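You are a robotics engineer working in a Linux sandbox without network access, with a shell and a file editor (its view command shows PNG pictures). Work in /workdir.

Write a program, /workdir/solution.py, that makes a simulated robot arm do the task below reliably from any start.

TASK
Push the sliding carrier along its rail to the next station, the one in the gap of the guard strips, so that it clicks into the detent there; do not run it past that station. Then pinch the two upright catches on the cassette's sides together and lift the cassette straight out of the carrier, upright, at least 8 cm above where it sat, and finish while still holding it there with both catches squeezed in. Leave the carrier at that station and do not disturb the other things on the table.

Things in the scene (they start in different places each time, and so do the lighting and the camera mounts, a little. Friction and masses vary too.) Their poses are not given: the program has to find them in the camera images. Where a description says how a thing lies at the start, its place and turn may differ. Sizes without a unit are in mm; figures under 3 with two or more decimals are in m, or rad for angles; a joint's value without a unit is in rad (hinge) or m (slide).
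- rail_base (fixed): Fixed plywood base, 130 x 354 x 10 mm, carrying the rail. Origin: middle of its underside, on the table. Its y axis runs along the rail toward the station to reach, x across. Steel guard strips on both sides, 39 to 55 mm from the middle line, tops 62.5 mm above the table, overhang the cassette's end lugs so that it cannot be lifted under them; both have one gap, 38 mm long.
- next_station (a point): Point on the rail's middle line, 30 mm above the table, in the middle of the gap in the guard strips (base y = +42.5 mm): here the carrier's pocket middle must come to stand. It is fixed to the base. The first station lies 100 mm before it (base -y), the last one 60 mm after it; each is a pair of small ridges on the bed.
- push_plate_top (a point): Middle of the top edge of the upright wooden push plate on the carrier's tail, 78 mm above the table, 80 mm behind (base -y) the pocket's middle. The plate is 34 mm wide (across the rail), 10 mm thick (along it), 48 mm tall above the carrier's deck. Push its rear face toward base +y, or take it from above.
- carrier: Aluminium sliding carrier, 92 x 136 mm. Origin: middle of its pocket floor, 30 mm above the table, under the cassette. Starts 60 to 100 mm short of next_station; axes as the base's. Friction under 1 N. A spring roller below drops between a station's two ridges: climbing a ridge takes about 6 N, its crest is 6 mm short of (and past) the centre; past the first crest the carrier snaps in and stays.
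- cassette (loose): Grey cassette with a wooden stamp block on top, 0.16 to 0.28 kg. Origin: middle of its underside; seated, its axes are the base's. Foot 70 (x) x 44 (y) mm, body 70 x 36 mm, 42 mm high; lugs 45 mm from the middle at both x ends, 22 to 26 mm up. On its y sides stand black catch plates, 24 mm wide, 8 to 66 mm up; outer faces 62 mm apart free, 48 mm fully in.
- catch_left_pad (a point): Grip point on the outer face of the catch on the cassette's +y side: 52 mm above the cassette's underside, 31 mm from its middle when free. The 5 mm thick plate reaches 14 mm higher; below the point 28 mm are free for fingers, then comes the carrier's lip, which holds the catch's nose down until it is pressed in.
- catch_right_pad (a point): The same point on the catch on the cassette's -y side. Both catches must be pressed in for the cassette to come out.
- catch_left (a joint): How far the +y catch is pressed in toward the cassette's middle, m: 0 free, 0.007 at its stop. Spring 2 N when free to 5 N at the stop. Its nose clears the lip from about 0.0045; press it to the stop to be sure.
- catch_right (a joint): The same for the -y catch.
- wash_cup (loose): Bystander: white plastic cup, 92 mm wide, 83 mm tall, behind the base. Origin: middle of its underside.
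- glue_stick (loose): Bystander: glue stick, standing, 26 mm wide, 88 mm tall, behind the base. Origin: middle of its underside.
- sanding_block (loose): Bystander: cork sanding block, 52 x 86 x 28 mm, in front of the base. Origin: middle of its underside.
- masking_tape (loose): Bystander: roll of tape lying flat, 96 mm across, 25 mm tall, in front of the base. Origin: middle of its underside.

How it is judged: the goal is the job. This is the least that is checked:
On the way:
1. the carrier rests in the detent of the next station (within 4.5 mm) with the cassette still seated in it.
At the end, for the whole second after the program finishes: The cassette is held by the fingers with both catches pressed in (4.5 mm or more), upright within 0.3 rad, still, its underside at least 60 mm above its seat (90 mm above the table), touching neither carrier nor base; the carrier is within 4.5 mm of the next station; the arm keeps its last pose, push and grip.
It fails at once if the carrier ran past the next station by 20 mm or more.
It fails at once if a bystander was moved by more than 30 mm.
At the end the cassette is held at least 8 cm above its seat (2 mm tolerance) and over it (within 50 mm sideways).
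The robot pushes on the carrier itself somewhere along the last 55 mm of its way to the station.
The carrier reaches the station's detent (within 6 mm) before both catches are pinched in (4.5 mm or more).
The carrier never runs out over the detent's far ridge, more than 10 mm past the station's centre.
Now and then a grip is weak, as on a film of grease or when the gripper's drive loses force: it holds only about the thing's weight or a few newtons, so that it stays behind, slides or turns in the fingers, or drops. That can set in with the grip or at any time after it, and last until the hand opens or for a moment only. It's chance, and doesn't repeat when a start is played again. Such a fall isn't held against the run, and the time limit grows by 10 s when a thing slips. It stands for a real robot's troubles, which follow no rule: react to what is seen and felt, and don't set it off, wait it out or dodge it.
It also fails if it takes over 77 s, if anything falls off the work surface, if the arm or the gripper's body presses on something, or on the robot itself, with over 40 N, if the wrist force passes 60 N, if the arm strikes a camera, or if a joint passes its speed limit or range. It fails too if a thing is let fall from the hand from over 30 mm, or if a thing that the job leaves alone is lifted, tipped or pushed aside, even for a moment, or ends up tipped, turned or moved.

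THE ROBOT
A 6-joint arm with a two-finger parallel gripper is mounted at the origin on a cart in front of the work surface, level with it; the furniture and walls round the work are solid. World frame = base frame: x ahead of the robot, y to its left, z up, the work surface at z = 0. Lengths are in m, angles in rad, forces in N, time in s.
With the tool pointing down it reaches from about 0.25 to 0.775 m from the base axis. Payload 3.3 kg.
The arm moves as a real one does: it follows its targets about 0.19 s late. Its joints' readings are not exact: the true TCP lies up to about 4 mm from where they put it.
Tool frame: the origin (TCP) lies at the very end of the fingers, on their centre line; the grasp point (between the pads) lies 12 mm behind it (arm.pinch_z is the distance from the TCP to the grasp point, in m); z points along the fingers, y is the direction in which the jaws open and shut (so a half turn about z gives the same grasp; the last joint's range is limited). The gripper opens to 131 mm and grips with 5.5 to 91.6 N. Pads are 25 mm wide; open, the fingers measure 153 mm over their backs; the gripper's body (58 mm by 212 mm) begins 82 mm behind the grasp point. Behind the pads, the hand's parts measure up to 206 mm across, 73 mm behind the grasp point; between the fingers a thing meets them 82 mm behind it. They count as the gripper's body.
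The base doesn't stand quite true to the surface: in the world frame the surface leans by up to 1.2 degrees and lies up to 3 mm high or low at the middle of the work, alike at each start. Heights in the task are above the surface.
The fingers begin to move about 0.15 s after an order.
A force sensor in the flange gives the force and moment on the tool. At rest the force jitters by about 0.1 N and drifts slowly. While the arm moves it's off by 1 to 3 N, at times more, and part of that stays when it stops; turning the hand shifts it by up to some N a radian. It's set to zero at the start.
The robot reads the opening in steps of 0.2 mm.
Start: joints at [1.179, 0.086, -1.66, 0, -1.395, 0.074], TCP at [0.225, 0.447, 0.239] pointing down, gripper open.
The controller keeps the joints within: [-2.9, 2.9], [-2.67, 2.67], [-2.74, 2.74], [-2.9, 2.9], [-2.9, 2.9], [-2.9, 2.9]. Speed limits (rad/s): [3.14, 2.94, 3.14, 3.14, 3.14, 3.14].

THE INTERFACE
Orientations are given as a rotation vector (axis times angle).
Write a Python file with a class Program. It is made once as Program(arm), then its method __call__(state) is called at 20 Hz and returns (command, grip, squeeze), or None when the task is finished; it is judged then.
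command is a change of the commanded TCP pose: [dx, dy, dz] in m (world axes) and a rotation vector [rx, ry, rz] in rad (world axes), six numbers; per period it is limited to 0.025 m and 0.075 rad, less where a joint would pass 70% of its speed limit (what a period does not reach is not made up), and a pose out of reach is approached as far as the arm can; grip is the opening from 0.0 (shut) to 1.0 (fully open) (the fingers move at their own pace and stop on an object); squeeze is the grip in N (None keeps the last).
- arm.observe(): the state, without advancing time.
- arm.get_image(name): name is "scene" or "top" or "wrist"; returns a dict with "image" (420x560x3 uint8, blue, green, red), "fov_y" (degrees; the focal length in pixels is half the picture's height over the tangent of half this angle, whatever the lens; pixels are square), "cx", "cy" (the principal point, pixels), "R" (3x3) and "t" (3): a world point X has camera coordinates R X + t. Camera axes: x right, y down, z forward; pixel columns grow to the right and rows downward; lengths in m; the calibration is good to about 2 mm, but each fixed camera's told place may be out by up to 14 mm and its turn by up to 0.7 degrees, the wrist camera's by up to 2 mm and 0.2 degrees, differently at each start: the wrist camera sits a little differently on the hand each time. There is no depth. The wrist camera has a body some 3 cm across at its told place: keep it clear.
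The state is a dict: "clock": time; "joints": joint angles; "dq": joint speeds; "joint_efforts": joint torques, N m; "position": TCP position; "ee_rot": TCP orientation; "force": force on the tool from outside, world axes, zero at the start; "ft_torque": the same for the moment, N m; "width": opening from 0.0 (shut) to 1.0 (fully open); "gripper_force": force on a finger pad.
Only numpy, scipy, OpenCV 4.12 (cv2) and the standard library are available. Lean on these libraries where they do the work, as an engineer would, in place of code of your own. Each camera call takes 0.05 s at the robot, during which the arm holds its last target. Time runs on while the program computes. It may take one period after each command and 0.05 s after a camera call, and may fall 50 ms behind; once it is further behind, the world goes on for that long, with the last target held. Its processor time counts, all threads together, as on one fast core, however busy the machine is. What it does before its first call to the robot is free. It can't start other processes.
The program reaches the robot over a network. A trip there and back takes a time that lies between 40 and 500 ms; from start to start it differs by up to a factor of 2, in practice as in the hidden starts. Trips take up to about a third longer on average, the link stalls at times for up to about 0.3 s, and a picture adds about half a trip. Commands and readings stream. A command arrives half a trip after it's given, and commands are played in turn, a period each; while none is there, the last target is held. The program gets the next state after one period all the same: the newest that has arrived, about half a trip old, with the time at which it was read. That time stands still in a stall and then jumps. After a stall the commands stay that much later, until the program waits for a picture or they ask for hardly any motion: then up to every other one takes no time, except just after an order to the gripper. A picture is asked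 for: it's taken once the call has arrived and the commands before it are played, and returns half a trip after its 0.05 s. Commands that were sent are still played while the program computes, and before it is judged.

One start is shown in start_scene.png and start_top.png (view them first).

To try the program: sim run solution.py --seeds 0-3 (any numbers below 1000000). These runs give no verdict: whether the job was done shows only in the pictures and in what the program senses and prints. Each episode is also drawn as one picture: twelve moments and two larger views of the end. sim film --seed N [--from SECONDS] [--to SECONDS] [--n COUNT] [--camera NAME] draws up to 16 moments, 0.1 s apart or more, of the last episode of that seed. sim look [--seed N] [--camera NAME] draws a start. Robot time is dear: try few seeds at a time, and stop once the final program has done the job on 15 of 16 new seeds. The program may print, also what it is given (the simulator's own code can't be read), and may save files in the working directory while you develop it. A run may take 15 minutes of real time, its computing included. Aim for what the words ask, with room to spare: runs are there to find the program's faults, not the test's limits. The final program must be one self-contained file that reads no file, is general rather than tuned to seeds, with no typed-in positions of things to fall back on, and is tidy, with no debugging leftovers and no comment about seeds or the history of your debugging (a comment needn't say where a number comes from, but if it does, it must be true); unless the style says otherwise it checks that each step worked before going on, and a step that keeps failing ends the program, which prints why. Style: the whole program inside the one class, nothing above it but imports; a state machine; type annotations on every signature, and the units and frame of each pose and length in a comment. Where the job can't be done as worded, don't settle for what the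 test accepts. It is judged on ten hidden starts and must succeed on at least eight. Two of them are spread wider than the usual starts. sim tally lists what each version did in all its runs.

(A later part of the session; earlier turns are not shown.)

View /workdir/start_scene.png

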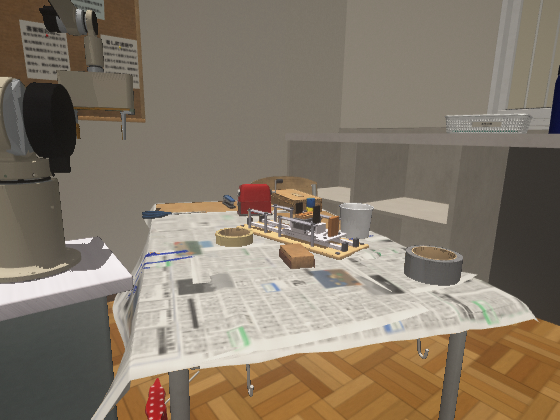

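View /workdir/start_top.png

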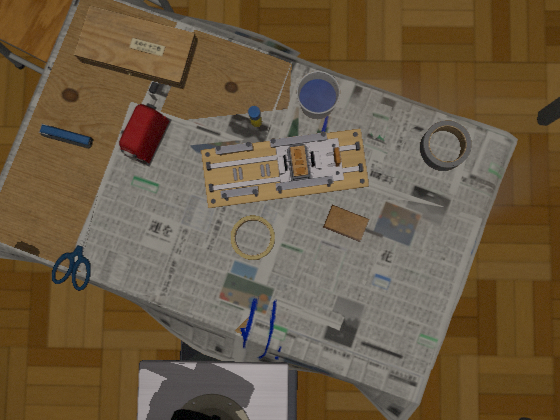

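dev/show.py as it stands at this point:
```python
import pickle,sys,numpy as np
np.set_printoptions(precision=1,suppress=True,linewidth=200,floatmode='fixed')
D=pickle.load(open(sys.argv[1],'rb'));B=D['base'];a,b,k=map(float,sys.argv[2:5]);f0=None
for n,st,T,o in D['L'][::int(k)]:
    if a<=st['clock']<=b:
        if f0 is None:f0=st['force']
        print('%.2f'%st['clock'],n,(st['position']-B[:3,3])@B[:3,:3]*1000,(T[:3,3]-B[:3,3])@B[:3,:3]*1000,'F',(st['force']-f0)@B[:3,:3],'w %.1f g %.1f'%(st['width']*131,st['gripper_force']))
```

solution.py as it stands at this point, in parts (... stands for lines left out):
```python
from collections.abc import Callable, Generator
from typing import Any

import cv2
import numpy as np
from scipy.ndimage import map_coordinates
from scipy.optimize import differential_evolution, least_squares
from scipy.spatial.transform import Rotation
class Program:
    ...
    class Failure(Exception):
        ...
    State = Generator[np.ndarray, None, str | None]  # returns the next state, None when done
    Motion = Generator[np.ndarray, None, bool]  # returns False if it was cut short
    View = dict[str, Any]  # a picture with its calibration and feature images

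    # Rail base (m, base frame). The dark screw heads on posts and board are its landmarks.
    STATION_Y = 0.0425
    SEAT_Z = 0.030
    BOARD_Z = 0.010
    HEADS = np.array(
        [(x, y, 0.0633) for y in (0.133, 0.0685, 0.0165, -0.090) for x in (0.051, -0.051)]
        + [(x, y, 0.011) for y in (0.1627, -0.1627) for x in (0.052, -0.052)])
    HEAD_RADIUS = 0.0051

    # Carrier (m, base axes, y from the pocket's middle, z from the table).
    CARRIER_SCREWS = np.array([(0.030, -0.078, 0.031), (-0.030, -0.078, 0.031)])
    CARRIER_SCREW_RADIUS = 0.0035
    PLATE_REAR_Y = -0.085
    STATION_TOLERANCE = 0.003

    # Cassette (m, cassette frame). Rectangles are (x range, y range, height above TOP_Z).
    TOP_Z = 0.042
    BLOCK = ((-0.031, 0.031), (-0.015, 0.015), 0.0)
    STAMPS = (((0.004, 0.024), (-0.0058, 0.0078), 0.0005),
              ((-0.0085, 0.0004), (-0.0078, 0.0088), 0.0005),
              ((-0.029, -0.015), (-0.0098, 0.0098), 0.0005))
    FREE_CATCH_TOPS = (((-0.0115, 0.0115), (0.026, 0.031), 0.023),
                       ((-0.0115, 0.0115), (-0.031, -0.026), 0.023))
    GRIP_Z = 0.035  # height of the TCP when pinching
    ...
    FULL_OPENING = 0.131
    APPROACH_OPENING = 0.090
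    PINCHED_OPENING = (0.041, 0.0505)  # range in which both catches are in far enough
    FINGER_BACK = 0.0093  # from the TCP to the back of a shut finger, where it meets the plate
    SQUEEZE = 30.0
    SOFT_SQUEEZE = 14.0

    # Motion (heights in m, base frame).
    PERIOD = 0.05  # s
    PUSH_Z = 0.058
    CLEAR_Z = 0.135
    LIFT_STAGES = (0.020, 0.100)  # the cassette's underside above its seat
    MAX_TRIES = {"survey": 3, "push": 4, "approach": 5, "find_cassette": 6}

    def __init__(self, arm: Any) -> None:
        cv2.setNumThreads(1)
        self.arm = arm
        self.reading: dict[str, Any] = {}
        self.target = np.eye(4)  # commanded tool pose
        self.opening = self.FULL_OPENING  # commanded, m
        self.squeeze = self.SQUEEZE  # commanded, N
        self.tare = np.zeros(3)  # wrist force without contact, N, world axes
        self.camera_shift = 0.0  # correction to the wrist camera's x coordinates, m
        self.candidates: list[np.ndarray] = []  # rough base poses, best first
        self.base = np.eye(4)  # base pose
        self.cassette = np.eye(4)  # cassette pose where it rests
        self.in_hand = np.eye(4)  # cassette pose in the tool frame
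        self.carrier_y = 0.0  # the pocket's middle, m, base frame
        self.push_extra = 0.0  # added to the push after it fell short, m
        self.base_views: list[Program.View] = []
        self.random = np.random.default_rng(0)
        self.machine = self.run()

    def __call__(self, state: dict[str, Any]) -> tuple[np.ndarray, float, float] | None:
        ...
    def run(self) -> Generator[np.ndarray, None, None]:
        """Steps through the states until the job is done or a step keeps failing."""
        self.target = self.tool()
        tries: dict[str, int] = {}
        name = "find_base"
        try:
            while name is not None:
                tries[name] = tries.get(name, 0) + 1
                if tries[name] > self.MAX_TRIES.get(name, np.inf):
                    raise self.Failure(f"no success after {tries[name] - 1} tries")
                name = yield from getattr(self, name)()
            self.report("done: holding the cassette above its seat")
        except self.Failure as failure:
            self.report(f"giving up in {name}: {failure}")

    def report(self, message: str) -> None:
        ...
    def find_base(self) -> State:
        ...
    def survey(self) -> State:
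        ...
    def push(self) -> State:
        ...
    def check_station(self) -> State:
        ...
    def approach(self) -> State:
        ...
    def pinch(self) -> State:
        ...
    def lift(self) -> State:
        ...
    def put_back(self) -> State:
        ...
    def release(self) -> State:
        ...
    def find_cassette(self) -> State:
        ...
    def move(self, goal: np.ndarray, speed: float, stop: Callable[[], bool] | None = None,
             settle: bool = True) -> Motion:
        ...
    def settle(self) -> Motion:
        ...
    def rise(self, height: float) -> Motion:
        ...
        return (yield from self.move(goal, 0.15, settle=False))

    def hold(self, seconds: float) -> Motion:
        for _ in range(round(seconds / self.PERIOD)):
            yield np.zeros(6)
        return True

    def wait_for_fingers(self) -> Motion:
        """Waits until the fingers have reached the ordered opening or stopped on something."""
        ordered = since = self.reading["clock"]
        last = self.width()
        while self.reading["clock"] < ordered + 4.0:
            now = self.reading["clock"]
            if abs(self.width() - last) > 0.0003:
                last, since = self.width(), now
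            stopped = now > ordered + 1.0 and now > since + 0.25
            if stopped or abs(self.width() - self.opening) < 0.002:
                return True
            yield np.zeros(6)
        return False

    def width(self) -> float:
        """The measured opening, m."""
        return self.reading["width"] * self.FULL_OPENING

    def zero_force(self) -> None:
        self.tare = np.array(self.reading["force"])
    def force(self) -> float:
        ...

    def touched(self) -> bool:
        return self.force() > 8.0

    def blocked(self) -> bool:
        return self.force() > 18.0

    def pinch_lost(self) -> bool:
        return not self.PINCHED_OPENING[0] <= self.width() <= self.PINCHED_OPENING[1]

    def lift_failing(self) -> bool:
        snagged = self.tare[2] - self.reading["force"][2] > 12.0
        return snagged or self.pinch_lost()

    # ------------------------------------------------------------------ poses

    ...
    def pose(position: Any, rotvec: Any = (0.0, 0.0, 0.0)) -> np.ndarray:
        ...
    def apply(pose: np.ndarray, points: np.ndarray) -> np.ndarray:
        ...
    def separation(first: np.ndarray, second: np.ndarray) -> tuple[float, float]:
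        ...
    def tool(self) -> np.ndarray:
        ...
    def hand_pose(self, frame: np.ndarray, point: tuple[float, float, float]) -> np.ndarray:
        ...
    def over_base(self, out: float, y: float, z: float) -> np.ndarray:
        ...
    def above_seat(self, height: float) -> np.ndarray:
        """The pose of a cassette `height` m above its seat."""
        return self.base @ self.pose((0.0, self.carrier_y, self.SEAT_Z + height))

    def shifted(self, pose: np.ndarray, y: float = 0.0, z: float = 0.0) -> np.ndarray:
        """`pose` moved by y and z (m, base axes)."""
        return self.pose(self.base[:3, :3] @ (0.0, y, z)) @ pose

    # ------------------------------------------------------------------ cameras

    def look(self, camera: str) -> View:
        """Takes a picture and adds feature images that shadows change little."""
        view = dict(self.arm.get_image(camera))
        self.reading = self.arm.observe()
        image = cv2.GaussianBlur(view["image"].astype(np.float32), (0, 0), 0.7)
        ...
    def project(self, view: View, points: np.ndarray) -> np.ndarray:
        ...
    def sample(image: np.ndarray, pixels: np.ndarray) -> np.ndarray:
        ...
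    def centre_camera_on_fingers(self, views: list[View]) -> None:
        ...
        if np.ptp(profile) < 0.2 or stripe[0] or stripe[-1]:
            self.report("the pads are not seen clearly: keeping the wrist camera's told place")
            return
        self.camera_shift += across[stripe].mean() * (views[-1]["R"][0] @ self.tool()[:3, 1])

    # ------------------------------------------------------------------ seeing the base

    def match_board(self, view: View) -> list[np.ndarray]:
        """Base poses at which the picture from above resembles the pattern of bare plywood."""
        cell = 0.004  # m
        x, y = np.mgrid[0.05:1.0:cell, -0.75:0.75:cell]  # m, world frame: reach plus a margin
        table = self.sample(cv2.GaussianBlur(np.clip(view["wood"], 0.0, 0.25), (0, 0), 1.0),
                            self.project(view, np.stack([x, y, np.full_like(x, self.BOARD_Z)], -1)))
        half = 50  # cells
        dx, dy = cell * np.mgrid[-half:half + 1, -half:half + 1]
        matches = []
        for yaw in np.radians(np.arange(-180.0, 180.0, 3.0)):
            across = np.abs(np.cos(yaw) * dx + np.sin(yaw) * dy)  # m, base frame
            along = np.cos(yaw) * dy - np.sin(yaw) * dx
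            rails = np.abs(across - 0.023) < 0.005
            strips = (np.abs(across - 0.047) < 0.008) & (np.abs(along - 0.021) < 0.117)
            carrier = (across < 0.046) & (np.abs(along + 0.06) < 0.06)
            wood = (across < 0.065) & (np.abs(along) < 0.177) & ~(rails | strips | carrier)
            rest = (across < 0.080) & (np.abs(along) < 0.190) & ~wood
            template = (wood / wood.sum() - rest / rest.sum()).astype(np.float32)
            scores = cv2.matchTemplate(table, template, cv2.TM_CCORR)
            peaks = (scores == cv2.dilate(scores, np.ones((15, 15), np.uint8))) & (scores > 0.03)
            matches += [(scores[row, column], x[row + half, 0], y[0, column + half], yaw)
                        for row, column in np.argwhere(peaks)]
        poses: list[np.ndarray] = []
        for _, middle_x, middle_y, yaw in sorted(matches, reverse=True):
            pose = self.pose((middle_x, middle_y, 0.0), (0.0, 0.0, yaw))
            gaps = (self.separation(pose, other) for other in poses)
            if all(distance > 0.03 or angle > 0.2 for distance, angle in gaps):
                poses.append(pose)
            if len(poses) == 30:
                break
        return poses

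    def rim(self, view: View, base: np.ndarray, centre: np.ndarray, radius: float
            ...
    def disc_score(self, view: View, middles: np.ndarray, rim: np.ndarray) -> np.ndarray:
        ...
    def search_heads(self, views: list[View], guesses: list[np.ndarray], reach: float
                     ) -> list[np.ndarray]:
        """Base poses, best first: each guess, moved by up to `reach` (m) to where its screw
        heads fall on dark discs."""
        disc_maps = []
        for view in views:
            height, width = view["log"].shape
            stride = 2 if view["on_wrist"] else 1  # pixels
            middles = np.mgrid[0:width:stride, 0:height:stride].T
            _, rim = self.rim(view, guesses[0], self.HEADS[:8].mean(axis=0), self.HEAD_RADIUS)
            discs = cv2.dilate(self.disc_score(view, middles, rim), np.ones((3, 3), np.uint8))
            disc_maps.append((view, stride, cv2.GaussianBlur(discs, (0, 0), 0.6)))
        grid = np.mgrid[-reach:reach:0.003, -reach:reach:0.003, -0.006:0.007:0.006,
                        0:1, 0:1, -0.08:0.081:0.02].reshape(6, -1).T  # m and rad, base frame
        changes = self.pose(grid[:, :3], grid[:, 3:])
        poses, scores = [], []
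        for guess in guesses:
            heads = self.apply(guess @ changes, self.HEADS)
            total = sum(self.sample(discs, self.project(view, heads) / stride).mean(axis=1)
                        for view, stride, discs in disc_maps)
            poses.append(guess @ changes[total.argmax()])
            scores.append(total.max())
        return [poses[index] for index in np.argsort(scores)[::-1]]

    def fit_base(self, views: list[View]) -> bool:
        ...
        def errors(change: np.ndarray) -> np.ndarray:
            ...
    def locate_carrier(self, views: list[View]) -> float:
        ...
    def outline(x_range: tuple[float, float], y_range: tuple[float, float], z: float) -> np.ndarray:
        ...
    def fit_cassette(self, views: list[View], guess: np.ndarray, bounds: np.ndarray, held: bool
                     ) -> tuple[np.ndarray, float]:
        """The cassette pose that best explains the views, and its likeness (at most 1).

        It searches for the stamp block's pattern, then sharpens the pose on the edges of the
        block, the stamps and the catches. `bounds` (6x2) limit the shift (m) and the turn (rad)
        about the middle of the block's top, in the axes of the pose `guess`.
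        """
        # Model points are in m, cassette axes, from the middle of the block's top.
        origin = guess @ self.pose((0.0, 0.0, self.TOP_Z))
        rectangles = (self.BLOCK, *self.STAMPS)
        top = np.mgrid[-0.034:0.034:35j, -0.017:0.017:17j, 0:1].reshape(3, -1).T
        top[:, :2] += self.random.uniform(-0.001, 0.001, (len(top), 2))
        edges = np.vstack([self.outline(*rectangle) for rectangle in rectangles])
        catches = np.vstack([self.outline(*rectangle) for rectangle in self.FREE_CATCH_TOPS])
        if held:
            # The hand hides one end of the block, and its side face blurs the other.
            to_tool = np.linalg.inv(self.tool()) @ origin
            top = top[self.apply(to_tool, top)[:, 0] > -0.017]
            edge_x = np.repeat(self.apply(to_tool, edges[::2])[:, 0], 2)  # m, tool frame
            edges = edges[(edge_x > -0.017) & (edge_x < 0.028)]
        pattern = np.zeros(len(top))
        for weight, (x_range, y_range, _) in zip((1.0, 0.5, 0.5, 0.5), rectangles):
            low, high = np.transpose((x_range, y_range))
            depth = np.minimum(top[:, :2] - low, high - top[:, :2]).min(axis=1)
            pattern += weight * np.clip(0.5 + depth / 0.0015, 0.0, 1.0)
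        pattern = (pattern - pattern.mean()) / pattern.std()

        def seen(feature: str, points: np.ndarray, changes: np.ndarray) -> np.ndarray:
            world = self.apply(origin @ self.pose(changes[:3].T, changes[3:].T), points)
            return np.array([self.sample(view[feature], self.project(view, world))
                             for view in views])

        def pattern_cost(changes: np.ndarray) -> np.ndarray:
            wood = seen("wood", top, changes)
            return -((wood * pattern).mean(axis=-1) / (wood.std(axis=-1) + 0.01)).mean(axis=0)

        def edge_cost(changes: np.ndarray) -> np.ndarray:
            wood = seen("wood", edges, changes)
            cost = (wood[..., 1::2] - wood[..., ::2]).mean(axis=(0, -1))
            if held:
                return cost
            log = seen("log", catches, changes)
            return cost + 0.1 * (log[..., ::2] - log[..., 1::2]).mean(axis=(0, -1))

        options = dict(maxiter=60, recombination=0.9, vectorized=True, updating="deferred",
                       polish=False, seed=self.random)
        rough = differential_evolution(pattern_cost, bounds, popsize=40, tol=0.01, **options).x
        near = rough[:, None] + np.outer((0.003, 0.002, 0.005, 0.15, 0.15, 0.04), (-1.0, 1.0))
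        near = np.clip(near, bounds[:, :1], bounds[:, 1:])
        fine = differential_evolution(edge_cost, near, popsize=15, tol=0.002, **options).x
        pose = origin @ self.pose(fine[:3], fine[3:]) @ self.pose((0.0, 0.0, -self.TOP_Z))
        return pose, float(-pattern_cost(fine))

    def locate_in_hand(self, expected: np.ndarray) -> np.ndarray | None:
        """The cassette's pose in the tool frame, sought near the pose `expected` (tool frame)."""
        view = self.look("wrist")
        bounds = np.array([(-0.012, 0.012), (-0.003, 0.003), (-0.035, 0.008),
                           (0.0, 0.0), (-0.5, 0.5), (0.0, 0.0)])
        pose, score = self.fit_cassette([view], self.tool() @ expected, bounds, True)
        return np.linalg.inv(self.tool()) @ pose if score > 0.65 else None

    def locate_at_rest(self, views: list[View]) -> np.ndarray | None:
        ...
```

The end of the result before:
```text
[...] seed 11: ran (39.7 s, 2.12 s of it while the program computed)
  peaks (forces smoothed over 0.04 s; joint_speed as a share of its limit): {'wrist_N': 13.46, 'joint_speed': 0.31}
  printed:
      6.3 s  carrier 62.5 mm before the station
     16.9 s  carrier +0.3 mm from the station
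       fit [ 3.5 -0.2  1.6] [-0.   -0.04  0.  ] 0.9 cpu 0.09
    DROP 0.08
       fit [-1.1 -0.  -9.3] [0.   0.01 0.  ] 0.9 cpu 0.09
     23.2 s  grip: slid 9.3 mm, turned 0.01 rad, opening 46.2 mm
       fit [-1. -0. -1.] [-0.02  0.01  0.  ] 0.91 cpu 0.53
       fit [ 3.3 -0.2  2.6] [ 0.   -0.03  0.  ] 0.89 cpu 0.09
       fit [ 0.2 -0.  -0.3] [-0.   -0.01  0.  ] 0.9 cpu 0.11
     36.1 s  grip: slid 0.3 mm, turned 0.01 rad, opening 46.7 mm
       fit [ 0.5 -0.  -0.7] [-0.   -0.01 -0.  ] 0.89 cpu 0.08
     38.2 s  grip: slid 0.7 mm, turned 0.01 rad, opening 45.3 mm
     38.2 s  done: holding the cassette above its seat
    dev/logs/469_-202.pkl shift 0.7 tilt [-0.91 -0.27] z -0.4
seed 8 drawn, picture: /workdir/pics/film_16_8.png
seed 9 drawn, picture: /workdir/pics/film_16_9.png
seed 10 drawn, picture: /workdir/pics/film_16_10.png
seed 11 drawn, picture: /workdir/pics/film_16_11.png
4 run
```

```bash
cd /workdir; sed -i "s/H=\[0.16,0.12,0.16,0.08\].*%4\]/H=[0.16,0.12][int(abs(s.candidates[0][1,3])*1e5)%2]/" dev/drop.py; cat solution.py dev/log.py dev/drop.py > dev/rund.py; sim run dev/rund.py --seeds 12-15
```

```text
seed 12: ran (39.8 s, 2.36 s of it while the program computed)
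  peaks (forces smoothed over 0.04 s; joint_speed as a share of its limit): {'wrist_N': 12.78, 'joint_speed': 0.24}
  printed:
      6.2 s  carrier 69.3 mm before the station
     16.6 s  carrier +0.3 mm from the station
       fit [ 1.4 -0.1  0.1] [-0.   -0.02 -0.  ] 0.91 cpu 0.09
       fit [-0.4 -0.  -0.5] [ 0.    0.01 -0.  ] 0.9 cpu 0.1
     22.9 s  grip: slid 0.5 mm, turned 0.01 rad, opening 46.6 mm
    DROP 0.12
       fit [ 26.5  -1.2 -32.3] [ 0.   -0.36  0.  ] 0.69 cpu 0.18
     25.0 s  the cassette is no longer in the fingers
       fit [-0.3 -0.1  9.1] [ 0.01 -0.   -0.  ] 0.92 cpu 0.64
       fit [ 1.3 -0.1  1.6] [-0.   -0.01  0.  ] 0.9 cpu 0.1
       fit [-0.5 -0.  -0.5] [-0.    0.01 -0.  ] 0.9 cpu 0.09
     36.4 s  grip: slid 0.6 mm, turned 0.01 rad, opening 46.6 mm
       fit [ 0.2  0.  -0.9] [-0.   -0.01 -0.  ] 0.91 cpu 0.07
     38.3 s  grip: slid 0.9 mm, turned 0.01 rad, opening 45.1 mm
     38.3 s  done: holding the cassette above its seat
    dev/logs/590_-101.pkl shift -0.0 tilt [-0.9  -0.41] z 4.5
seed 13: ran (40.66 s, 2.27 s of it while the program computed)
  peaks (forces smoothed over 0.04 s; joint_speed as a share of its limit): {'wrist_N': 13.07, 'joint_speed': 0.25}
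  printed:
      6.1 s  carrier 61.9 mm before the station
     16.5 s  carrier +0.1 mm from the station
       fit [ 0.6 -0.1  0.3] [-0. -0. -0.] 0.89 cpu 0.07
       fit [ 0.5 -0.  -0.4] [ 0.   -0.01  0.  ] 0.88 cpu 0.09
     23.3 s  grip: slid 0.4 mm, turned 0.01 rad, opening 46.6 mm
    DROP 0.16
       fit [ 29.5  -1.9 -30.7] [-0.   -0.45 -0.  ] 0.69 cpu 0.17
     25.8 s  the cassette is no longer in the fingers
       fit [-0.5  1.1 10.3] [ 0.01  0.   -0.  ] 0.9 cpu 0.62
       fit [ 0.6 -0.1  0.1] [ 0.   -0.01 -0.  ] 0.88 cpu 0.1
       fit [-0.4  0.  -0.1] [-0.    0.01  0.  ] 0.9 cpu 0.09
     37.2 s  grip: slid 0.1 mm, turned 0.01 rad, opening 46.6 mm
       fit [-1.   0.  -0.6] [-0.    0.02 -0.  ] 0.88 cpu 0.08
     39.2 s  grip: slid 0.6 mm, turned 0.02 rad, opening 45.1 mm
     39.2 s  done: holding the cassette above its seat
    dev/logs/486_-94.pkl shift 1.2 tilt [-1.02 -0.17] z 1.8
seed 14: ran (39.78 s, 2.44 s of it while the program computed)
  peaks (forces smoothed over 0.04 s; joint_speed as a share of its limit): {'wrist_N': 12.55, 'joint_speed': 0.33}
  printed:
      5.9 s  carrier 77.7 mm before the station
     16.7 s  carrier +0.1 mm from the station
       fit [-1.8 -0.1 -1.5] [ 0.    0.02 -0.  ] 0.88 cpu 0.11
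       fit [0.2 0.  0.1] [-0. -0.  0.] 0.88 cpu 0.09
     22.7 s  grip: slid 0.2 mm, turned 0.00 rad, opening 46.7 mm
    DROP 0.12
       fit [ 24.7  -0.4 -32.5] [ 0.   -0.35  0.  ] 0.7 cpu 0.19
     24.9 s  the cassette is no longer in the fingers
       fit [-0.1 -0.   9.4] [ 0.01 -0.    0.  ] 0.86 cpu 0.61
       fit [-0.7 -0.1  0. ] [-0.    0.01  0.  ] 0.88 cpu 0.11
       fit [-1.2 -0.  -0.4] [0.   0.03 0.  ] 0.87 cpu 0.11
     36.4 s  grip: slid 0.4 mm, turned 0.03 rad, opening 46.7 mm
       fit [-1.7  0.  -0.6] [-0.    0.04  0.  ] 0.88 cpu 0.1
     38.3 s  grip: slid 0.7 mm, turned 0.04 rad, opening 45.3 mm
     38.3 s  done: holding the cassette above its seat
    dev/logs/549_-165.pkl shift 0.6 tilt [-0.98 -0.4 ] z 2.2
seed 15: ran (40.11 s, 2.35 s of it while the program computed)
  peaks (forces smoothed over 0.04 s; joint_speed as a share of its limit): {'wrist_N': 14.61, 'joint_speed': 0.29}
  printed:
      5.8 s  carrier 83.5 mm before the station
     17.2 s  carrier +0.3 mm from the station
       fit [ 0.1 -0.1 -1. ] [-0.    0.01  0.  ] 0.89 cpu 0.08
       fit [-0.1 -0.  -0.1] [0. 0. 0.] 0.89 cpu 0.09
     23.4 s  grip: slid 0.1 mm, turned 0.00 rad, opening 46.6 mm
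    DROP 0.12
       fit [ 28.1  -1.9 -29.8] [ 0.  -0.5 -0. ] 0.75 cpu 0.16
     25.5 s  the cassette is no longer in the fingers
       fit [-0.6 -1.1 10. ] [-0.01  0.01  0.  ] 0.9 cpu 0.63
       fit [ 0.2 -0.  -0.3] [-0.  0.  0.] 0.89 cpu 0.09
       fit [-0.4  0.  -0.4] [-0.  0.  0.] 0.89 cpu 0.09
     36.8 s  grip: slid 0.5 mm, turned 0.00 rad, opening 46.6 mm
       fit [-0.3  0.  -0.7] [-0.    0.01 -0.  ] 0.89 cpu 0.1
     38.6 s  grip: slid 0.7 mm, turned 0.01 rad, opening 45.1 mm
     38.6 s  done: holding the cassette above its seat
    dev/logs/463_-71.pkl shift -1.6 tilt [-0.68 -0.41] z 1.5
seed 12 drawn, picture: /workdir/pics/film_20_12.png
seed 13 drawn, picture: /workdir/pics/film_20_13.png
seed 14 drawn, picture: /workdir/pics/film_20_14.png
seed 15 drawn, picture: /workdir/pics/film_20_15.png
4 run
```

View /workdir/pics/film_20_13.png

```bash
cd /workdir; python3 dev/show.py dev/logs/527_-161.pkl 25 31.5 3; sed -n 105,300p solution.py
```

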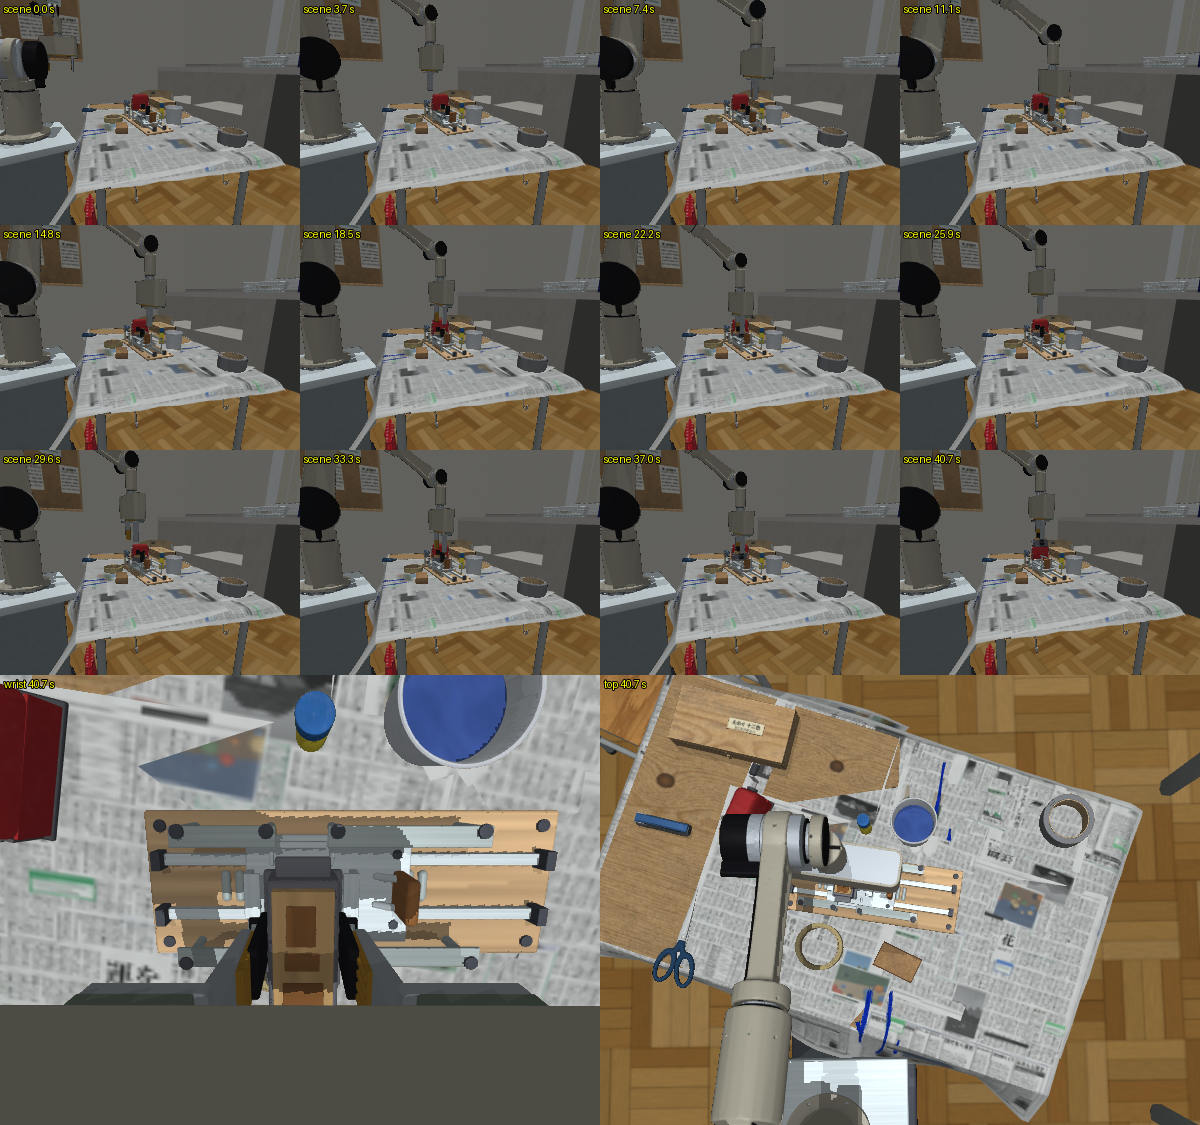

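```text
25.00 lift [ -0.5  43.4 166.7] [ -0.7  42.7 167.1] F [0.0 0.0 0.0] w 45.1 g 30.0
25.16 lift [ -0.8  43.2 166.9] [ -0.7  42.7 167.1] F [-0.7 -0.1 -0.1] w 45.1 g 30.0
25.62 put_back [ -0.6  42.9 167.6] [ -0.6  42.7 165.7] F [-0.6 -0.2  0.7] w 45.1 g 30.0
25.77 put_back [ -0.6  42.9 167.6] [ -0.5  42.7 154.6] F [-0.6 -0.3  0.6] w 45.1 g 30.0
25.92 put_back [ -0.6  42.9 167.6] [ -0.2  42.7 139.7] F [-0.8 -0.2  0.4] w 45.1 g 30.0
26.07 put_back [  1.8  42.8 162.9] [  0.0  42.7 124.7] F [-0.9 -0.3  0.1] w 45.1 g 30.0
26.23 put_back [  0.7  42.6 148.7] [  0.2  42.7 110.1] F [-1.3 -0.1 -1.4] w 45.1 g 30.0
26.38 put_back [  0.1  42.4 132.0] [  0.4  42.7 102.6] F [-1.3  0.5  0.7] w 45.1 g 30.0
26.52 put_back [  0.1  42.1 116.8] [  0.4  42.7 102.3] F [ 0.3 -0.1 -1.5] w 45.1 g 30.0
26.67 put_back [ -0.3  42.0 106.7] [  0.4  42.7 102.3] F [ 0.3 -1.0  0.0] w 45.1 g 30.0
26.82 put_back [  0.3  42.0 103.7] [  0.4  42.7 102.3] F [-0.8  0.9 -0.9] w 45.1 g 30.0
26.98 put_back [  0.7  42.0 103.4] [  0.4  42.7 102.3] F [-0.6 -0.2 -0.6] w 45.1 g 30.0
27.12 put_back [  0.6  42.5 103.2] [  0.4  42.7 102.3] F [-0.6 -0.2  0.2] w 45.1 g 30.0
27.27 put_back [  0.6  42.8 103.0] [  0.4  42.7 102.1] F [-0.6 -0.4 -0.2] w 45.1 g 30.0
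27.43 put_back [  0.5  42.8 102.7] [ 0.4 42.7 99.9] F [-0.5 -0.3 -0.3] w 46.6 g 14.0
27.57 put_back [  0.5  42.8 102.6] [ 0.4 42.7 97.0] F [-0.7 -0.4 -0.4] w 46.6 g 14.0
27.73 put_back [  0.5  42.8 101.1] [ 0.4 42.7 94.1] F [-0.7 -0.3 -0.1] w 46.6 g 14.0
27.86 put_back [ 0.4 42.8 98.8] [ 0.4 42.7 91.2] F [-0.5 -0.4  0.4] w 46.6 g 14.0
28.02 put_back [ 0.4 42.8 95.8] [ 0.4 42.7 88.3] F [-0.4 -0.4  0.0] w 46.6 g 14.0
28.18 put_back [ 0.4 42.8 93.4] [ 0.4 42.7 85.4] F [-1.2 -0.1  0.7] w 46.6 g 14.0
28.32 put_back [ 0.5 42.8 91.1] [ 0.4 42.7 82.5] F [-0.4  0.7  0.1] w 46.6 g 14.0
28.48 put_back [ 0.4 42.8 88.0] [ 0.4 42.7 79.6] F [-1.0 -0.5  0.2] w 46.6 g 14.0
28.62 put_back [ 0.4 42.8 85.1] [ 0.4 42.7 76.8] F [-1.1  1.0 -0.3] w 46.6 g 14.0
28.77 put_back [ 0.4 42.8 82.2] [ 0.4 42.7 74.6] F [-1.1  0.6 -0.7] w 46.6 g 14.0
28.93 put_back [ 0.4 42.8 79.4] [ 0.4 42.7 74.3] F [-0.8 -0.2  0.4] w 46.6 g 14.0
29.07 put_back [ 0.4 42.8 76.8] [ 0.4 42.7 74.3] F [-0.4  0.5 -0.1] w 46.6 g 14.0
29.23 put_back [ 0.3 42.8 75.1] [ 0.4 42.7 74.3] F [-0.9  0.5 -0.4] w 46.6 g 14.0
29.38 put_back [ 0.5 42.8 74.9] [ 0.4 42.7 74.3] F [-0.4  0.3 -0.0] w 46.6 g 14.0
29.52 release [ 0.5 42.8 74.9] [ 0.4 42.7 74.3] F [-0.6  0.4 -0.3] w 46.6 g 14.0
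29.68 release [ 0.5 42.8 74.9] [ 0.4 42.7 74.3] F [-0.7  0.3 -0.3] w 46.6 g 14.0
29.82 release [ 0.5 42.8 74.9] [ 0.4 42.7 74.3] F [-0.8  0.3  2.1] w 64.7 g 0.0
29.98 release [ 0.5 42.8 74.9] [ 0.4 42.7 74.7] F [-0.8  0.2  2.0] w 88.1 g 0.0
30.12 release [ 0.5 42.8 74.9] [ 0.4 42.7 85.4] F [-0.9  0.3  2.1] w 90.0 g 0.0
30.27 release [ 0.5 42.8 74.9] [  0.4  42.7 106.5] F [-0.9  0.1  2.2] w 90.0 g 0.0
30.43 release [-2.3 42.7 76.9] [  0.4  42.7 127.9] F [-1.3  1.0  0.8] w 90.0 g 0.0
30.57 release [-1.3 42.9 95.8] [  0.4  42.7 148.9] F [ 1.2 -0.0  2.0] w 90.0 g 0.0
30.73 release [  0.8  43.2 119.6] [  0.4  42.7 159.6] F [-1.3 -0.3  1.8] w 90.0 g 0.0
30.88 find_cassette [  0.9  43.4 140.7] [ -1.8  44.1 160.0] F [-0.2 -0.4  2.2] w 90.0 g 0.0
31.02 find_cassette [  1.3  43.6 155.4] [-18.5  55.1 160.0] F [-0.5 -0.0  2.6] w 90.0 g 0.0
31.18 find_cassette [ -0.1  43.8 159.8] [-41.1  70.1 160.0] F [ 0.6 -1.0  1.7] w 90.0 g 0.0
31.32 find_cassette [-10.5  51.1 161.4] [-57.9  81.1 160.0] F [-0.0 -0.5  2.5] w 90.0 g 0.0
31.47 find_cassette [-31.0  63.9 160.7] [-60.0  82.5 160.0] F [-0.2  0.0  1.2] w 90.0 g 0.0
            while name is not None:
                tries[name] = tries.get(name, 0) + 1
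                if tries[name] > self.MAX_TRIES.get(name, np.inf):
                    raise self.Failure(f"no success after {tries[name] - 1} tries")
                name = yield from getattr(self, name)()
            self.report("done: holding the cassette above its seat")
        except self.Failure as failure:
            self.report(f"giving up in {name}: {failure}")

    def report(self, message: str) -> None:
        print(f"{self.reading['clock']:5.1f} s  {message}")

    # ------------------------------------------------------------------ states

    def find_base(self) -> State:
        """Finds the rail base roughly in the top camera's picture."""
        view = self.look("top")
        guesses = self.match_board(view)
        if not guesses:
            raise self.Failure("the top camera does not show the rail base")
        self.candidates = self.search_heads([view], guesses, 0.012)
        self.opening = 0.0
        yield from self.hold(self.PERIOD)
        return "survey"

    def survey(self) -> State:
        """Measures the base and the carrier from two wrist camera views."""
        if not self.candidates:
            raise self.Failure("the wrist camera does not show the rail base")
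        self.base = self.candidates.pop(0)
        yield from self.move(self.over_base(-0.07, 0.05, 0.22), 0.40, settle=False)
        self.base_views = []
        for y in (0.03, -0.05):
            yield from self.move(self.over_base(-0.07, y, 0.15), 0.15)
            self.base_views.append(self.look("wrist"))
        self.centre_camera_on_fingers(self.base_views)
        self.base = self.search_heads(self.base_views, [self.base], 0.045)[0]
        if not self.fit_base(self.base_views):
            self.report("the base's screw heads are not where the top camera suggested")
            return "survey"
        self.carrier_y = self.locate_carrier(self.base_views)
        self.report(f"carrier {1000 * (self.STATION_Y - self.carrier_y):.1f} mm before the station")
        return "push"

    def push(self) -> State:
        """Pushes the plate's rear face with shut fingers until the detent takes the carrier."""
        behind = self.PLATE_REAR_Y - self.FINGER_BACK  # TCP from the pocket, m, base y
        start = self.carrier_y + behind - 0.012
        end = self.STATION_Y + behind - 0.001 + self.push_extra
        self.opening, self.squeeze = 0.0, self.SQUEEZE
        yield from self.move(self.over_base(0.0, start, self.CLEAR_Z), 0.20)
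        yield from self.wait_for_fingers()
        self.zero_force()
        free = yield from self.move(self.over_base(0.0, start, self.PUSH_Z), 0.08, self.blocked)
        if free and start < end - 0.02:
            free = yield from self.move(
                self.over_base(0.0, end - 0.02, self.PUSH_Z), 0.04, self.blocked, settle=False)
        if free:
            free = yield from self.move(self.over_base(0.0, end, self.PUSH_Z), 0.015, self.blocked)
        if not free:
            self.report("the push met too much resistance")
        yield from self.move(self.shifted(self.target, y=-0.008), 0.04, settle=False)
        yield from self.rise(self.CLEAR_Z)
        return "check_station"

    def check_station(self) -> State:
        """Checks by sight that the carrier rests in the detent."""
        self.opening = self.APPROACH_OPENING
        yield from self.move(self.over_base(-0.07, self.STATION_Y - 0.02, self.CLEAR_Z), 0.20)
        view = self.look("wrist")
        if not self.fit_base([self.base_views[0], view]):
            raise self.Failure("lost sight of the rail base")
        self.carrier_y = self.locate_carrier([view])
        error = self.carrier_y - self.STATION_Y
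        self.report(f"carrier {1000 * error:+.1f} mm from the station")
        if error > self.STATION_TOLERANCE:
            raise self.Failure("the carrier stands past the station")
        if error < -self.STATION_TOLERANCE:
            self.push_extra += 0.0015
            return "push"
        self.cassette = self.above_seat(0.0)
        return "approach"

    def approach(self) -> State:
        """Lowers the open fingers on either side of the catches."""
        self.opening = self.APPROACH_OPENING
        yield from self.move(self.hand_pose(self.cassette, (0.0, 0.0, self.GRIP_Z + 0.055)), 0.15)
        self.zero_force()
        grasp = self.hand_pose(self.cassette, (0.0, 0.0, self.GRIP_Z))
        if not (yield from self.move(grasp, 0.05, self.touched)):
            self.report("the fingers met something on the way down")
            return "release"
        self.in_hand = np.linalg.inv(grasp) @ self.cassette
        return "pinch"

    def pinch(self) -> State:
        """Squeezes both catches to their stops, softly, as pinching also presses on the seat."""
        self.opening, self.squeeze = 0.0, self.SOFT_SQUEEZE
        yield from self.wait_for_fingers()
        if self.pinch_lost():
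            self.report(f"the catches are not pressed in: opening {1000 * self.width():.1f} mm")
            return "release"
        seen = self.locate_in_hand(self.in_hand)
        if seen is None:
            self.report("the cassette is not seen between the fingers")
            return "release"
        self.in_hand = seen
        return "lift"

    def lift(self) -> State:
        """Lifts straight up, first just clear of the lips, checking that the cassette follows."""
        gripped = self.in_hand
        rest = (np.linalg.inv(self.base) @ self.cassette)[2, 3] - self.SEAT_Z  # m above the seat
        goals = (self.shifted(self.target, z=self.LIFT_STAGES[0]),
                 self.above_seat(max(self.LIFT_STAGES[1], rest + 0.05)) @ np.linalg.inv(gripped))
        for goal, speed, squeeze in zip(goals, (0.03, 0.08), (self.SOFT_SQUEEZE, self.SQUEEZE)):
            self.squeeze = squeeze
            moved = yield from self.move(goal, speed, self.lift_failing)
            seen = self.locate_in_hand(gripped)
            if seen is None or self.width() < self.PINCHED_OPENING[0]:
                self.report("the cassette is no longer in the fingers")
                return "release"
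            self.in_hand = seen
            slide, turn = self.separation(gripped @ self.pose((0.0, 0.0, self.TOP_Z)),
                                          seen @ self.pose((0.0, 0.0, self.TOP_Z)))
            self.report(f"grip: slid {1000 * slide:.1f} mm, turned {turn:.2f} rad, "
                        f"opening {1000 * self.width():.1f} mm")
            if not moved or self.pinch_lost() or slide > 0.0035 or turn > 0.10:
                return "put_back"
        return None

    def put_back(self) -> State:
        """Lowers a poorly held cassette onto its seat, so that it can be gripped afresh."""
        to_tool = np.linalg.inv(self.in_hand)
        height = (np.linalg.inv(self.base) @ self.target @ self.in_hand)[2, 3] - self.SEAT_Z
        if height > 0.035:
            yield from self.move(self.above_seat(0.030) @ to_tool, 0.10)
        if height > 0.003:
            self.squeeze = self.SOFT_SQUEEZE
            self.zero_force()
            yield from self.move(self.above_seat(0.002) @ to_tool, 0.02, self.touched)
        return "release"

    def release(self) -> State:
        """Opens the fingers and withdraws upward."""
        self.opening = self.APPROACH_OPENING
        yield from self.wait_for_fingers()
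        yield from self.rise(self.CLEAR_Z + 0.025)
        return "find_cassette"

    def find_cassette(self) -> State:
        """Measures where the cassette came to rest."""
        views = []
        for y in (0.04, -0.04):
            yield from self.move(
                self.over_base(-0.06, self.STATION_Y + y, self.CLEAR_Z + 0.025), 0.20)
            views.append(self.look("wrist"))
        found = self.locate_at_rest(views)
        if found is None:
            self.report("the cassette is not seen standing on the carrier")
            return "find_cassette"
        self.cassette = found
        return "approach"

    # ------------------------------------------------------------------ motion and touch

    def move(self, goal: np.ndarray, speed: float, stop: Callable[[], bool] | None = None,
             settle: bool = True) -> Motion:
        """Moves the tool straight to the pose `goal` at up to `speed` (m/s), or until `stop()`."""
        turn = Rotation.from_matrix(goal[:3, :3] @ self.target[:3, :3].T).as_rotvec()
        change = np.r_[goal[:3, 3] - self.target[:3, 3], turn]
        duration = max(np.linalg.norm(change[:3]) / speed, np.linalg.norm(turn) / 0.8)
        shares = np.convolve(np.ones(int(duration / self.PERIOD) + 1), np.hanning(8)[1:-1])
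        for share in shares / shares.sum():
            if stop is not None and stop():
                # Take back what was commanded ahead of the arm.
                yield from self.move(self.tool(), 0.20)
                return False
            step = share * change
            self.target[:3, 3] += step[:3]
            self.target[:3, :3] = Rotation.from_rotvec(step[3:]).as_matrix() @ self.target[:3, :3]
            yield step
        if settle:
            yield from self.settle()
        return stop is None or not stop()

    def settle(self) -> Motion:
        """Waits until the readings show the arm at rest at its target."""
        calm = 0
        for _ in range(40):
            yield np.zeros(6)
            distance, _ = self.separation(self.tool(), self.target)
            at_rest = distance < 0.003 and np.abs(self.reading["dq"]).max() < 0.006
            calm = calm + 1 if at_rest else 0
            if calm == 3:
                return True
```

```bash
cd /workdir; python3 - <<'E'
s=open('solution.py').read()
def sub(a,b,new):
    global s
    i=s.index(a);j=s.index(b,i);s=s[:i]+new+s[j:]
def rep(a,b):
    global s
    assert s.count(a)==1,a
    s=s.replace(a,b)
sub("    LIFT_STAGES =","    def __init__",'''    LIFT_STAGES = (0.020, 0.100)  # the cassette's rise: clear of the lips, and in all
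    MAX_TRIES = {"find_base": 3, "survey": 3, "push": 4, "approach": 4, "find_cassette": 6}

''')
rep("        self.candidates: list[np.ndarray] = []  # rough base poses, best first\n","        self.rough_base = np.eye(4)  # base pose from the top camera\n")
rep("        self.carrier_y = 0.0","        self.gripped = np.eye(4)  # the same as the wrist camera saw it at the pinch\n        self.carrier_y = 0.0")
rep("        self.push_extra = 0.0  # added to the push after it fell short, m\n","        self.tries: Counter[str] = Counter()  # how often each state was entered\n")
rep("from collections.abc","from collections import Counter\nfrom collections.abc")
sub("        tries: dict[str, int] = {}","                name = yield",'''        name: str | None = "find_base"
        try:
            while name is not None:
                if self.tries[name] == self.MAX_TRIES.get(name):
                    raise self.Failure(f"no success after {self.tries[name]} tries")
                self.tries[name] += 1
''')
sub("        if not guesses:","        if not self.fit_base(self.base_views)",'''        pose, score = self.search_heads([view], guesses, 0.012) if guesses else (None, 0.0)
        if score < 0.45:
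            self.report("the top camera does not show the rail base")
            yield np.zeros(6)
            return "find_base"
        self.rough_base = pose
        return "survey"

    def survey(self) -> State:
        """Measures the base and the carrier from two wrist camera views."""
        self.base, self.opening = self.rough_base, 0.0
        out = -0.07 + 0.02 * (self.tries["survey"] - 1)  # m; a new try moves the hand's shadow
        yield from self.move(self.over_base(out, 0.05, 0.22), 0.40, settle=False)
        self.base_views = []
        for y in (0.03, -0.05):
            yield from self.move(self.over_base(out, y, 0.15), 0.15)
            self.base_views.append(self.look("wrist"))
        self.centre_camera_on_fingers(self.base_views)
        self.base, _ = self.search_heads(self.base_views, [self.base], 0.045)
''')
rep('''        start = self.carrier_y + behind - 0.012
        end = self.STATION_Y + behind - 0.001 + self.push_extra
''','''        start = self.carrier_y + behind - 0.012  # m, base y
        # The push ends just short of the centre, and a little further on with each new try.
        end = self.STATION_Y + behind - 0.001 + 0.0015 * (self.tries["push"] - 1)  # m, base y
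''')
sub("        self.opening = self.APPROACH_OPENING\n        yield from self.move(self.hand_pose(","        if not (yield from self.move(grasp",'''        self.opening = self.APPROACH_OPENING
        grasp = self.plan_grasp()
        yield from self.move(grasp @ self.pose((0.0, 0.0, -0.060)), 0.15)  # m, tool frame
        self.zero_force()
''')
sub("        seen = self.locate_in_hand(self.in_hand)","    def release(",'''        seen = self.locate_in_hand(self.look("wrist"), self.in_hand)
        if seen is None:
            self.report("the cassette is not seen between the fingers")
            return "release"
        self.gripped = seen
        return "lift"

    def lift(self) -> State:
        """Lifts straight up, first just clear of the lips, checking that the cassette follows."""
        planned = self.in_hand  # cassette pose, tool frame
        top = self.pose((0.0, 0.0, self.TOP_Z))  # cassette frame
        goals = (self.shifted(self.target, z=self.LIFT_STAGES[0]),
                 self.above_seat(self.LIFT_STAGES[1]) @ np.linalg.inv(planned))  # tool poses
        for goal, speed, squeeze in zip(goals, (0.03, 0.08), (self.SOFT_SQUEEZE, self.SQUEEZE)):
            self.squeeze = squeeze
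            moved = yield from self.move(goal, speed, self.lift_failing)
            view = self.look("wrist")
            if self.hand_empty():
                self.report("the cassette is no longer in the fingers")
                return "release"
            seen = self.locate_in_hand(view, self.gripped)
            if seen is None:
                self.report("the cassette is not seen where it was gripped")
                return "put_back"
            self.in_hand = seen @ np.linalg.inv(self.gripped) @ planned
            slide, turn = self.separation(self.gripped @ top, seen @ top)
            self.reading = self.arm.observe()
            firm = moved and not self.pinch_lost() and slide < 0.0025 and turn < 0.10
            self.report(f"grip {'firm' if firm else 'poor'}: slid {1000 * slide:.1f} mm, "
                        f"turned {turn:.2f} rad, opening {1000 * self.width():.1f} mm, "
                        f"{self.reading['gripper_force']:.0f} N")
            if not firm:
                return "put_back"
        if abs(self.locate_carrier([view]) - self.STATION_Y) > self.STATION_TOLERANCE:
            raise self.Failure("the cassette is lifted, but the carrier has left the station")
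        return None

    def put_back(self) -> State:
        """Lowers a poorly held cassette to where it rested, so that it can be gripped afresh."""
        down = self.cassette @ np.linalg.inv(self.in_hand)  # tool pose
        height = (self.target @ self.in_hand)[2, 3] - self.cassette[2, 3]  # m, world z
        if height > 0.050:
            yield from self.move(self.shifted(down, z=0.045), 0.10, self.hand_empty)
        if height > 0.003 and not self.hand_empty():
            self.squeeze = self.SOFT_SQUEEZE
            self.zero_force()
            yield from self.move(self.shifted(down, z=0.002), 0.025, self.landed)
        return "release"

''')
sub("    def hold(","    def width(",'''    def wait_for_fingers(self) -> Motion:
        """Waits until the fingers have reached the ordered opening or stopped on something."""
        ordered = self.reading["clock"]
        last, last_moved = self.width(), np.inf
        while self.reading["clock"] < ordered + 2.5:
            now = self.reading["clock"]
            if abs(self.width() - last) > 0.0005:
                last, last_moved = self.width(), now
            if now > last_moved + 0.3 or abs(self.width() - self.opening) < 0.002:
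                return True
            yield np.zeros(6)
        return False

''')
sub("    def pinch_lost(","    def lift_failing(",'''    def hand_empty(self) -> bool:
        return self.width() < self.PINCHED_OPENING[0]

    def landed(self) -> bool:
        return self.touched() or self.hand_empty()

    def pinch_lost(self) -> bool:
        weak = self.reading["gripper_force"] < 0.6 * self.SOFT_SQUEEZE
        return weak or self.hand_empty() or self.width() > self.PINCHED_OPENING[1]

''')
rep("    # ------------------------------------------------------------------ cameras",'''    def plan_grasp(self) -> np.ndarray:
        """The tool pose of the deepest grip on the catches that keeps the fingertips clear."""
        gaps = np.linspace(0.024, self.APPROACH_OPENING / 2.0 + 0.011, 6)
        tips = np.array([(x, side * y, 0.0) for x in (-0.0125, 0.0, 0.0125)
                         for side in (1, -1) for y in gaps])  # m, tool frame
        for height in self.GRIP_Z + np.linspace(0.0, 0.021, 8):  # m, cassette frame
            grasp = self.hand_pose(self.cassette, (0.0, 0.0, height))
            x, y, z = self.apply(np.linalg.inv(self.base) @ grasp, tips).T  # m, base frame
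            below = np.select([y < self.carrier_y + self.PLATE_FRONT_Y + 0.003,
                               np.abs(x) > self.GUARD_INNER_X - 0.003],
                              [self.PLATE_TOP_Z, self.GUARD_TOP_Z], self.LIP_TOP_Z)
            if np.all(z > below + 0.004):
                return grasp
        raise self.Failure("the cassette lies so that the fingers cannot reach its catches")

    # ------------------------------------------------------------------ cameras''')
rep("    PLATE_REAR_Y = -0.085\n","    PLATE_REAR_Y = -0.085\n    PLATE_FRONT_Y = -0.075\n    PLATE_TOP_Z = 0.078\n    LIP_TOP_Z = 0.054\n")
rep("    BOARD_Z = 0.010\n","    BOARD_Z = 0.010\n    GUARD_INNER_X = 0.039\n    GUARD_TOP_Z = 0.0625\n")
sub("                     ) -> list[np.ndarray]:\n        \"\"\"Base poses, best","        disc_maps = []",'''                     ) -> tuple[np.ndarray, float]:
        """The base pose within `reach` (m) of a guess that best puts the screw heads on dark
        discs, and its score (at most 1)."""
''')
rep("        return [poses[index] for index in np.argsort(scores)[::-1]]","        return poses[np.argmax(scores)], float(max(scores)) / len(views)")
rep("def locate_in_hand(self, expected","def locate_in_hand(self, view: View, expected")
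rep('''(tool frame)."""
        view = self.look("wrist")
''','''(tool frame)."""
''')
open('solution.py','w').write(s)
E
cat > dev/drop.py <<'E'
    fired=0
    def hook(s,r):
        if s.cur()=='lift' and s.fired==0 and s.target[2,3]>0.13: s.fired=1; s.k=0; s.d=np.r_[np.random.default_rng(int(abs(s.base[1,3])*1e5)).uniform(-1,1,6)*[.005,.004,0,.05,.2,.05]]; print('ASKEW DROP',s.d.round(3))
        if s.fired==1:
            s.k+=1
            if s.k<=5: return r[0]+s.d/5,r[1],r[2]
            if 12<s.k<20: return r[0],0.066/0.131,r[2]
            if 20<s.k<=25: return r[0]-s.d/5,r[1],r[2]
        return r
E
cat solution.py dev/log.py dev/drop.py > dev/rund.py; sim run dev/rund.py --seeds 20,23,25,17
```

```text
seed 20: ran (59.09 s, 4.49 s of it while the program computed)
  peaks (forces smoothed over 0.04 s; joint_speed as a share of its limit): {'wrist_N': 14.38, 'joint_speed': 0.37}
  printed:
      6.1 s  carrier 71.7 mm before the station
     16.8 s  carrier -0.1 mm from the station
       fit [-0.6 -0.   0.9] [-0.    0.01 -0.  ] 0.89 cpu 0.09
       fit [-0.   0.1 -0.6] [ 0.  0. -0.] 0.88 cpu 0.1
     23.0 s  grip firm: slid 0.6 mm, turned 0.00 rad, opening 46.6 mm, 14 N
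    ASKEW DROP [-0.004  0.003  0.    -0.039  0.051  0.015]
     25.8 s  the cassette is no longer in the fingers
       fit [-4.8  0.7 10.4] [-0.04  0.32  0.5 ] 0.74 cpu 0.76
     30.0 s  the cassette is not seen standing on the carrier
       fit [-4.9  0.6 10.5] [-0.04  0.32  0.5 ] 0.74 cpu 0.76
     33.8 s  the cassette is not seen standing on the carrier
       fit [-12.7   5.1  21.1] [0.19 0.53 0.5 ] 0.79 cpu 0.79
     43.3 s  the catches are not pressed in: opening 51.2 mm
       fit [-7.6 -1.1 11.1] [-0.03  0.32  0.5 ] 0.89 cpu 0.57
       fit [-0.5 -0.1  2.4] [0.   0.01 0.  ] 0.88 cpu 0.09
       fit [-1.6 -0.  -0.7] [ 0.    0.04 -0.  ] 0.9 cpu 0.09
     55.5 s  grip firm: slid 0.8 mm, turned 0.04 rad, opening 46.7 mm, 14 N
       fit [-2.8 -0.  -1.1] [-0.    0.07  0.  ] 0.9 cpu 0.09
     57.8 s  grip firm: slid 1.2 mm, turned 0.07 rad, opening 45.3 mm, 30 N
     57.8 s  done: holding the cassette above its seat
    dev/logs/446_-196.pkl shift 0.2 tilt [-0.93 -0.37] z 0.0
seed 23: ran (41.84 s, 2.03 s of it while the program computed)
  peaks (forces smoothed over 0.04 s; joint_speed as a share of its limit): {'wrist_N': 14.43, 'joint_speed': 0.26}
  printed:
      6.3 s  carrier 65.7 mm before the station
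     17.1 s  carrier -0.1 mm from the station
       fit [ 0.8 -0.1  0.6] [ 0.   -0.01 -0.  ] 0.9 cpu 0.08
       fit [-0.5 -0.  -0.3] [0.   0.01 0.  ] 0.89 cpu 0.09
     23.8 s  grip firm: slid 0.3 mm, turned 0.01 rad, opening 46.6 mm, 14 N
    ASKEW DROP [-0.004  0.001 -0.     0.015 -0.078  0.035]
     26.7 s  the cassette is no longer in the fingers
       fit [-0.7  1.3  9.9] [-0.  0. -0.] 0.91 cpu 0.56
       fit [ 1.8 -0.1  0.6] [ 0.   -0.02 -0.  ] 0.9 cpu 0.09
       fit [-0.3  0.  -0. ] [-0.    0.01 -0.  ] 0.89 cpu 0.09
     38.2 s  grip firm: slid 0.0 mm, turned 0.01 rad, opening 46.6 mm, 14 N
       fit [-0.5 -0.  -0.4] [ 0.    0.01 -0.  ] 0.89 cpu 0.09
     40.5 s  grip firm: slid 0.4 mm, turned 0.01 rad, opening 45.1 mm, 30 N
     40.5 s  done: holding the cassette above its seat
    dev/logs/475_-102.pkl shift 0.4 tilt [-0.89 -0.24] z 2.0
seed 25: ran (40.99 s, 2.1 s of it while the program computed)
  peaks (forces smoothed over 0.04 s; joint_speed as a share of its limit): {'wrist_N': 12.98, 'joint_speed': 0.33}
  printed:
      6.2 s  carrier 84.3 mm before the station
     17.2 s  carrier +0.1 mm from the station
       fit [0.6 0.1 0.5] [0. 0. 0.] 0.89 cpu 0.08
       fit [ 0.8  0.  -0.4] [-0.   -0.02  0.  ] 0.89 cpu 0.09
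     23.4 s  grip firm: slid 0.4 mm, turned 0.02 rad, opening 46.6 mm, 14 N
    ASKEW DROP [-0.002  0.002 -0.    -0.034  0.028  0.004]
     26.2 s  the cassette is no longer in the fingers
       fit [-0.3  1.1  9.3] [-0.  0. -0.] 0.91 cpu 0.57
       fit [1.4 0.1 1. ] [-0.   -0.02 -0.  ] 0.88 cpu 0.1
       fit [-0.3 -0.   0.2] [ 0.    0.01 -0.  ] 0.88 cpu 0.1
     37.5 s  grip firm: slid 0.2 mm, turned 0.01 rad, opening 46.7 mm, 14 N
       fit [-0.4 -0.  -0.1] [-0.    0.01 -0.  ] 0.89 cpu 0.09
     39.6 s  grip firm: slid 0.1 mm, turned 0.01 rad, opening 45.3 mm, 30 N
     39.6 s  done: holding the cassette above its seat
    dev/logs/559_-204.pkl shift -1.0 tilt [-1.03 -0.45] z 2.3
seed 17: ran (40.3 s, 2.07 s of it while the program computed)
  peaks (forces smoothed over 0.04 s; joint_speed as a share of its limit): {'wrist_N': 13.91, 'joint_speed': 0.36}
  printed:
      6.1 s  carrier 84.1 mm before the station
     17.3 s  carrier +0.3 mm from the station
       fit [0.4 0.1 0.2] [ 0.  0. -0.] 0.9 cpu 0.08
       fit [ 0.1 -0.   0.1] [-0. -0. -0.] 0.9 cpu 0.08
     23.5 s  grip firm: slid 0.1 mm, turned 0.00 rad, opening 46.6 mm, 14 N
    ASKEW DROP [ 0.001 -0.002  0.     0.041 -0.04  -0.04 ]
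     26.2 s  the cassette is no longer in the fingers
       fit [-0.7 -0.2  9.3] [ 0.    0.01 -0.01] 0.91 cpu 0.53
       fit [ 1.5 -0.   1.3] [-0.   -0.02  0.  ] 0.88 cpu 0.09
       fit [0.3 0.  0. ] [ 0.   -0.01  0.  ] 0.89 cpu 0.1
     37.0 s  grip firm: slid 0.1 mm, turned 0.01 rad, opening 46.6 mm, 14 N
       fit [-0.2  0.2 -0.4] [ 0.  0. -0.] 0.89 cpu 0.1
     39.0 s  grip firm: slid 0.5 mm, turned 0.00 rad, opening 45.1 mm, 30 N
     39.0 s  done: holding the cassette above its seat
    dev/logs/481_-223.pkl shift -0.0 tilt [-1.02 -0.28] z 1.6
seed 17 drawn, picture: /workdir/pics/film_24_17.png
seed 20 drawn, picture: /workdir/pics/film_24_20.png
seed 23 drawn, picture: /workdir/pics/film_24_23.png
seed 25 drawn, picture: /workdir/pics/film_24_25.png
4 run
```

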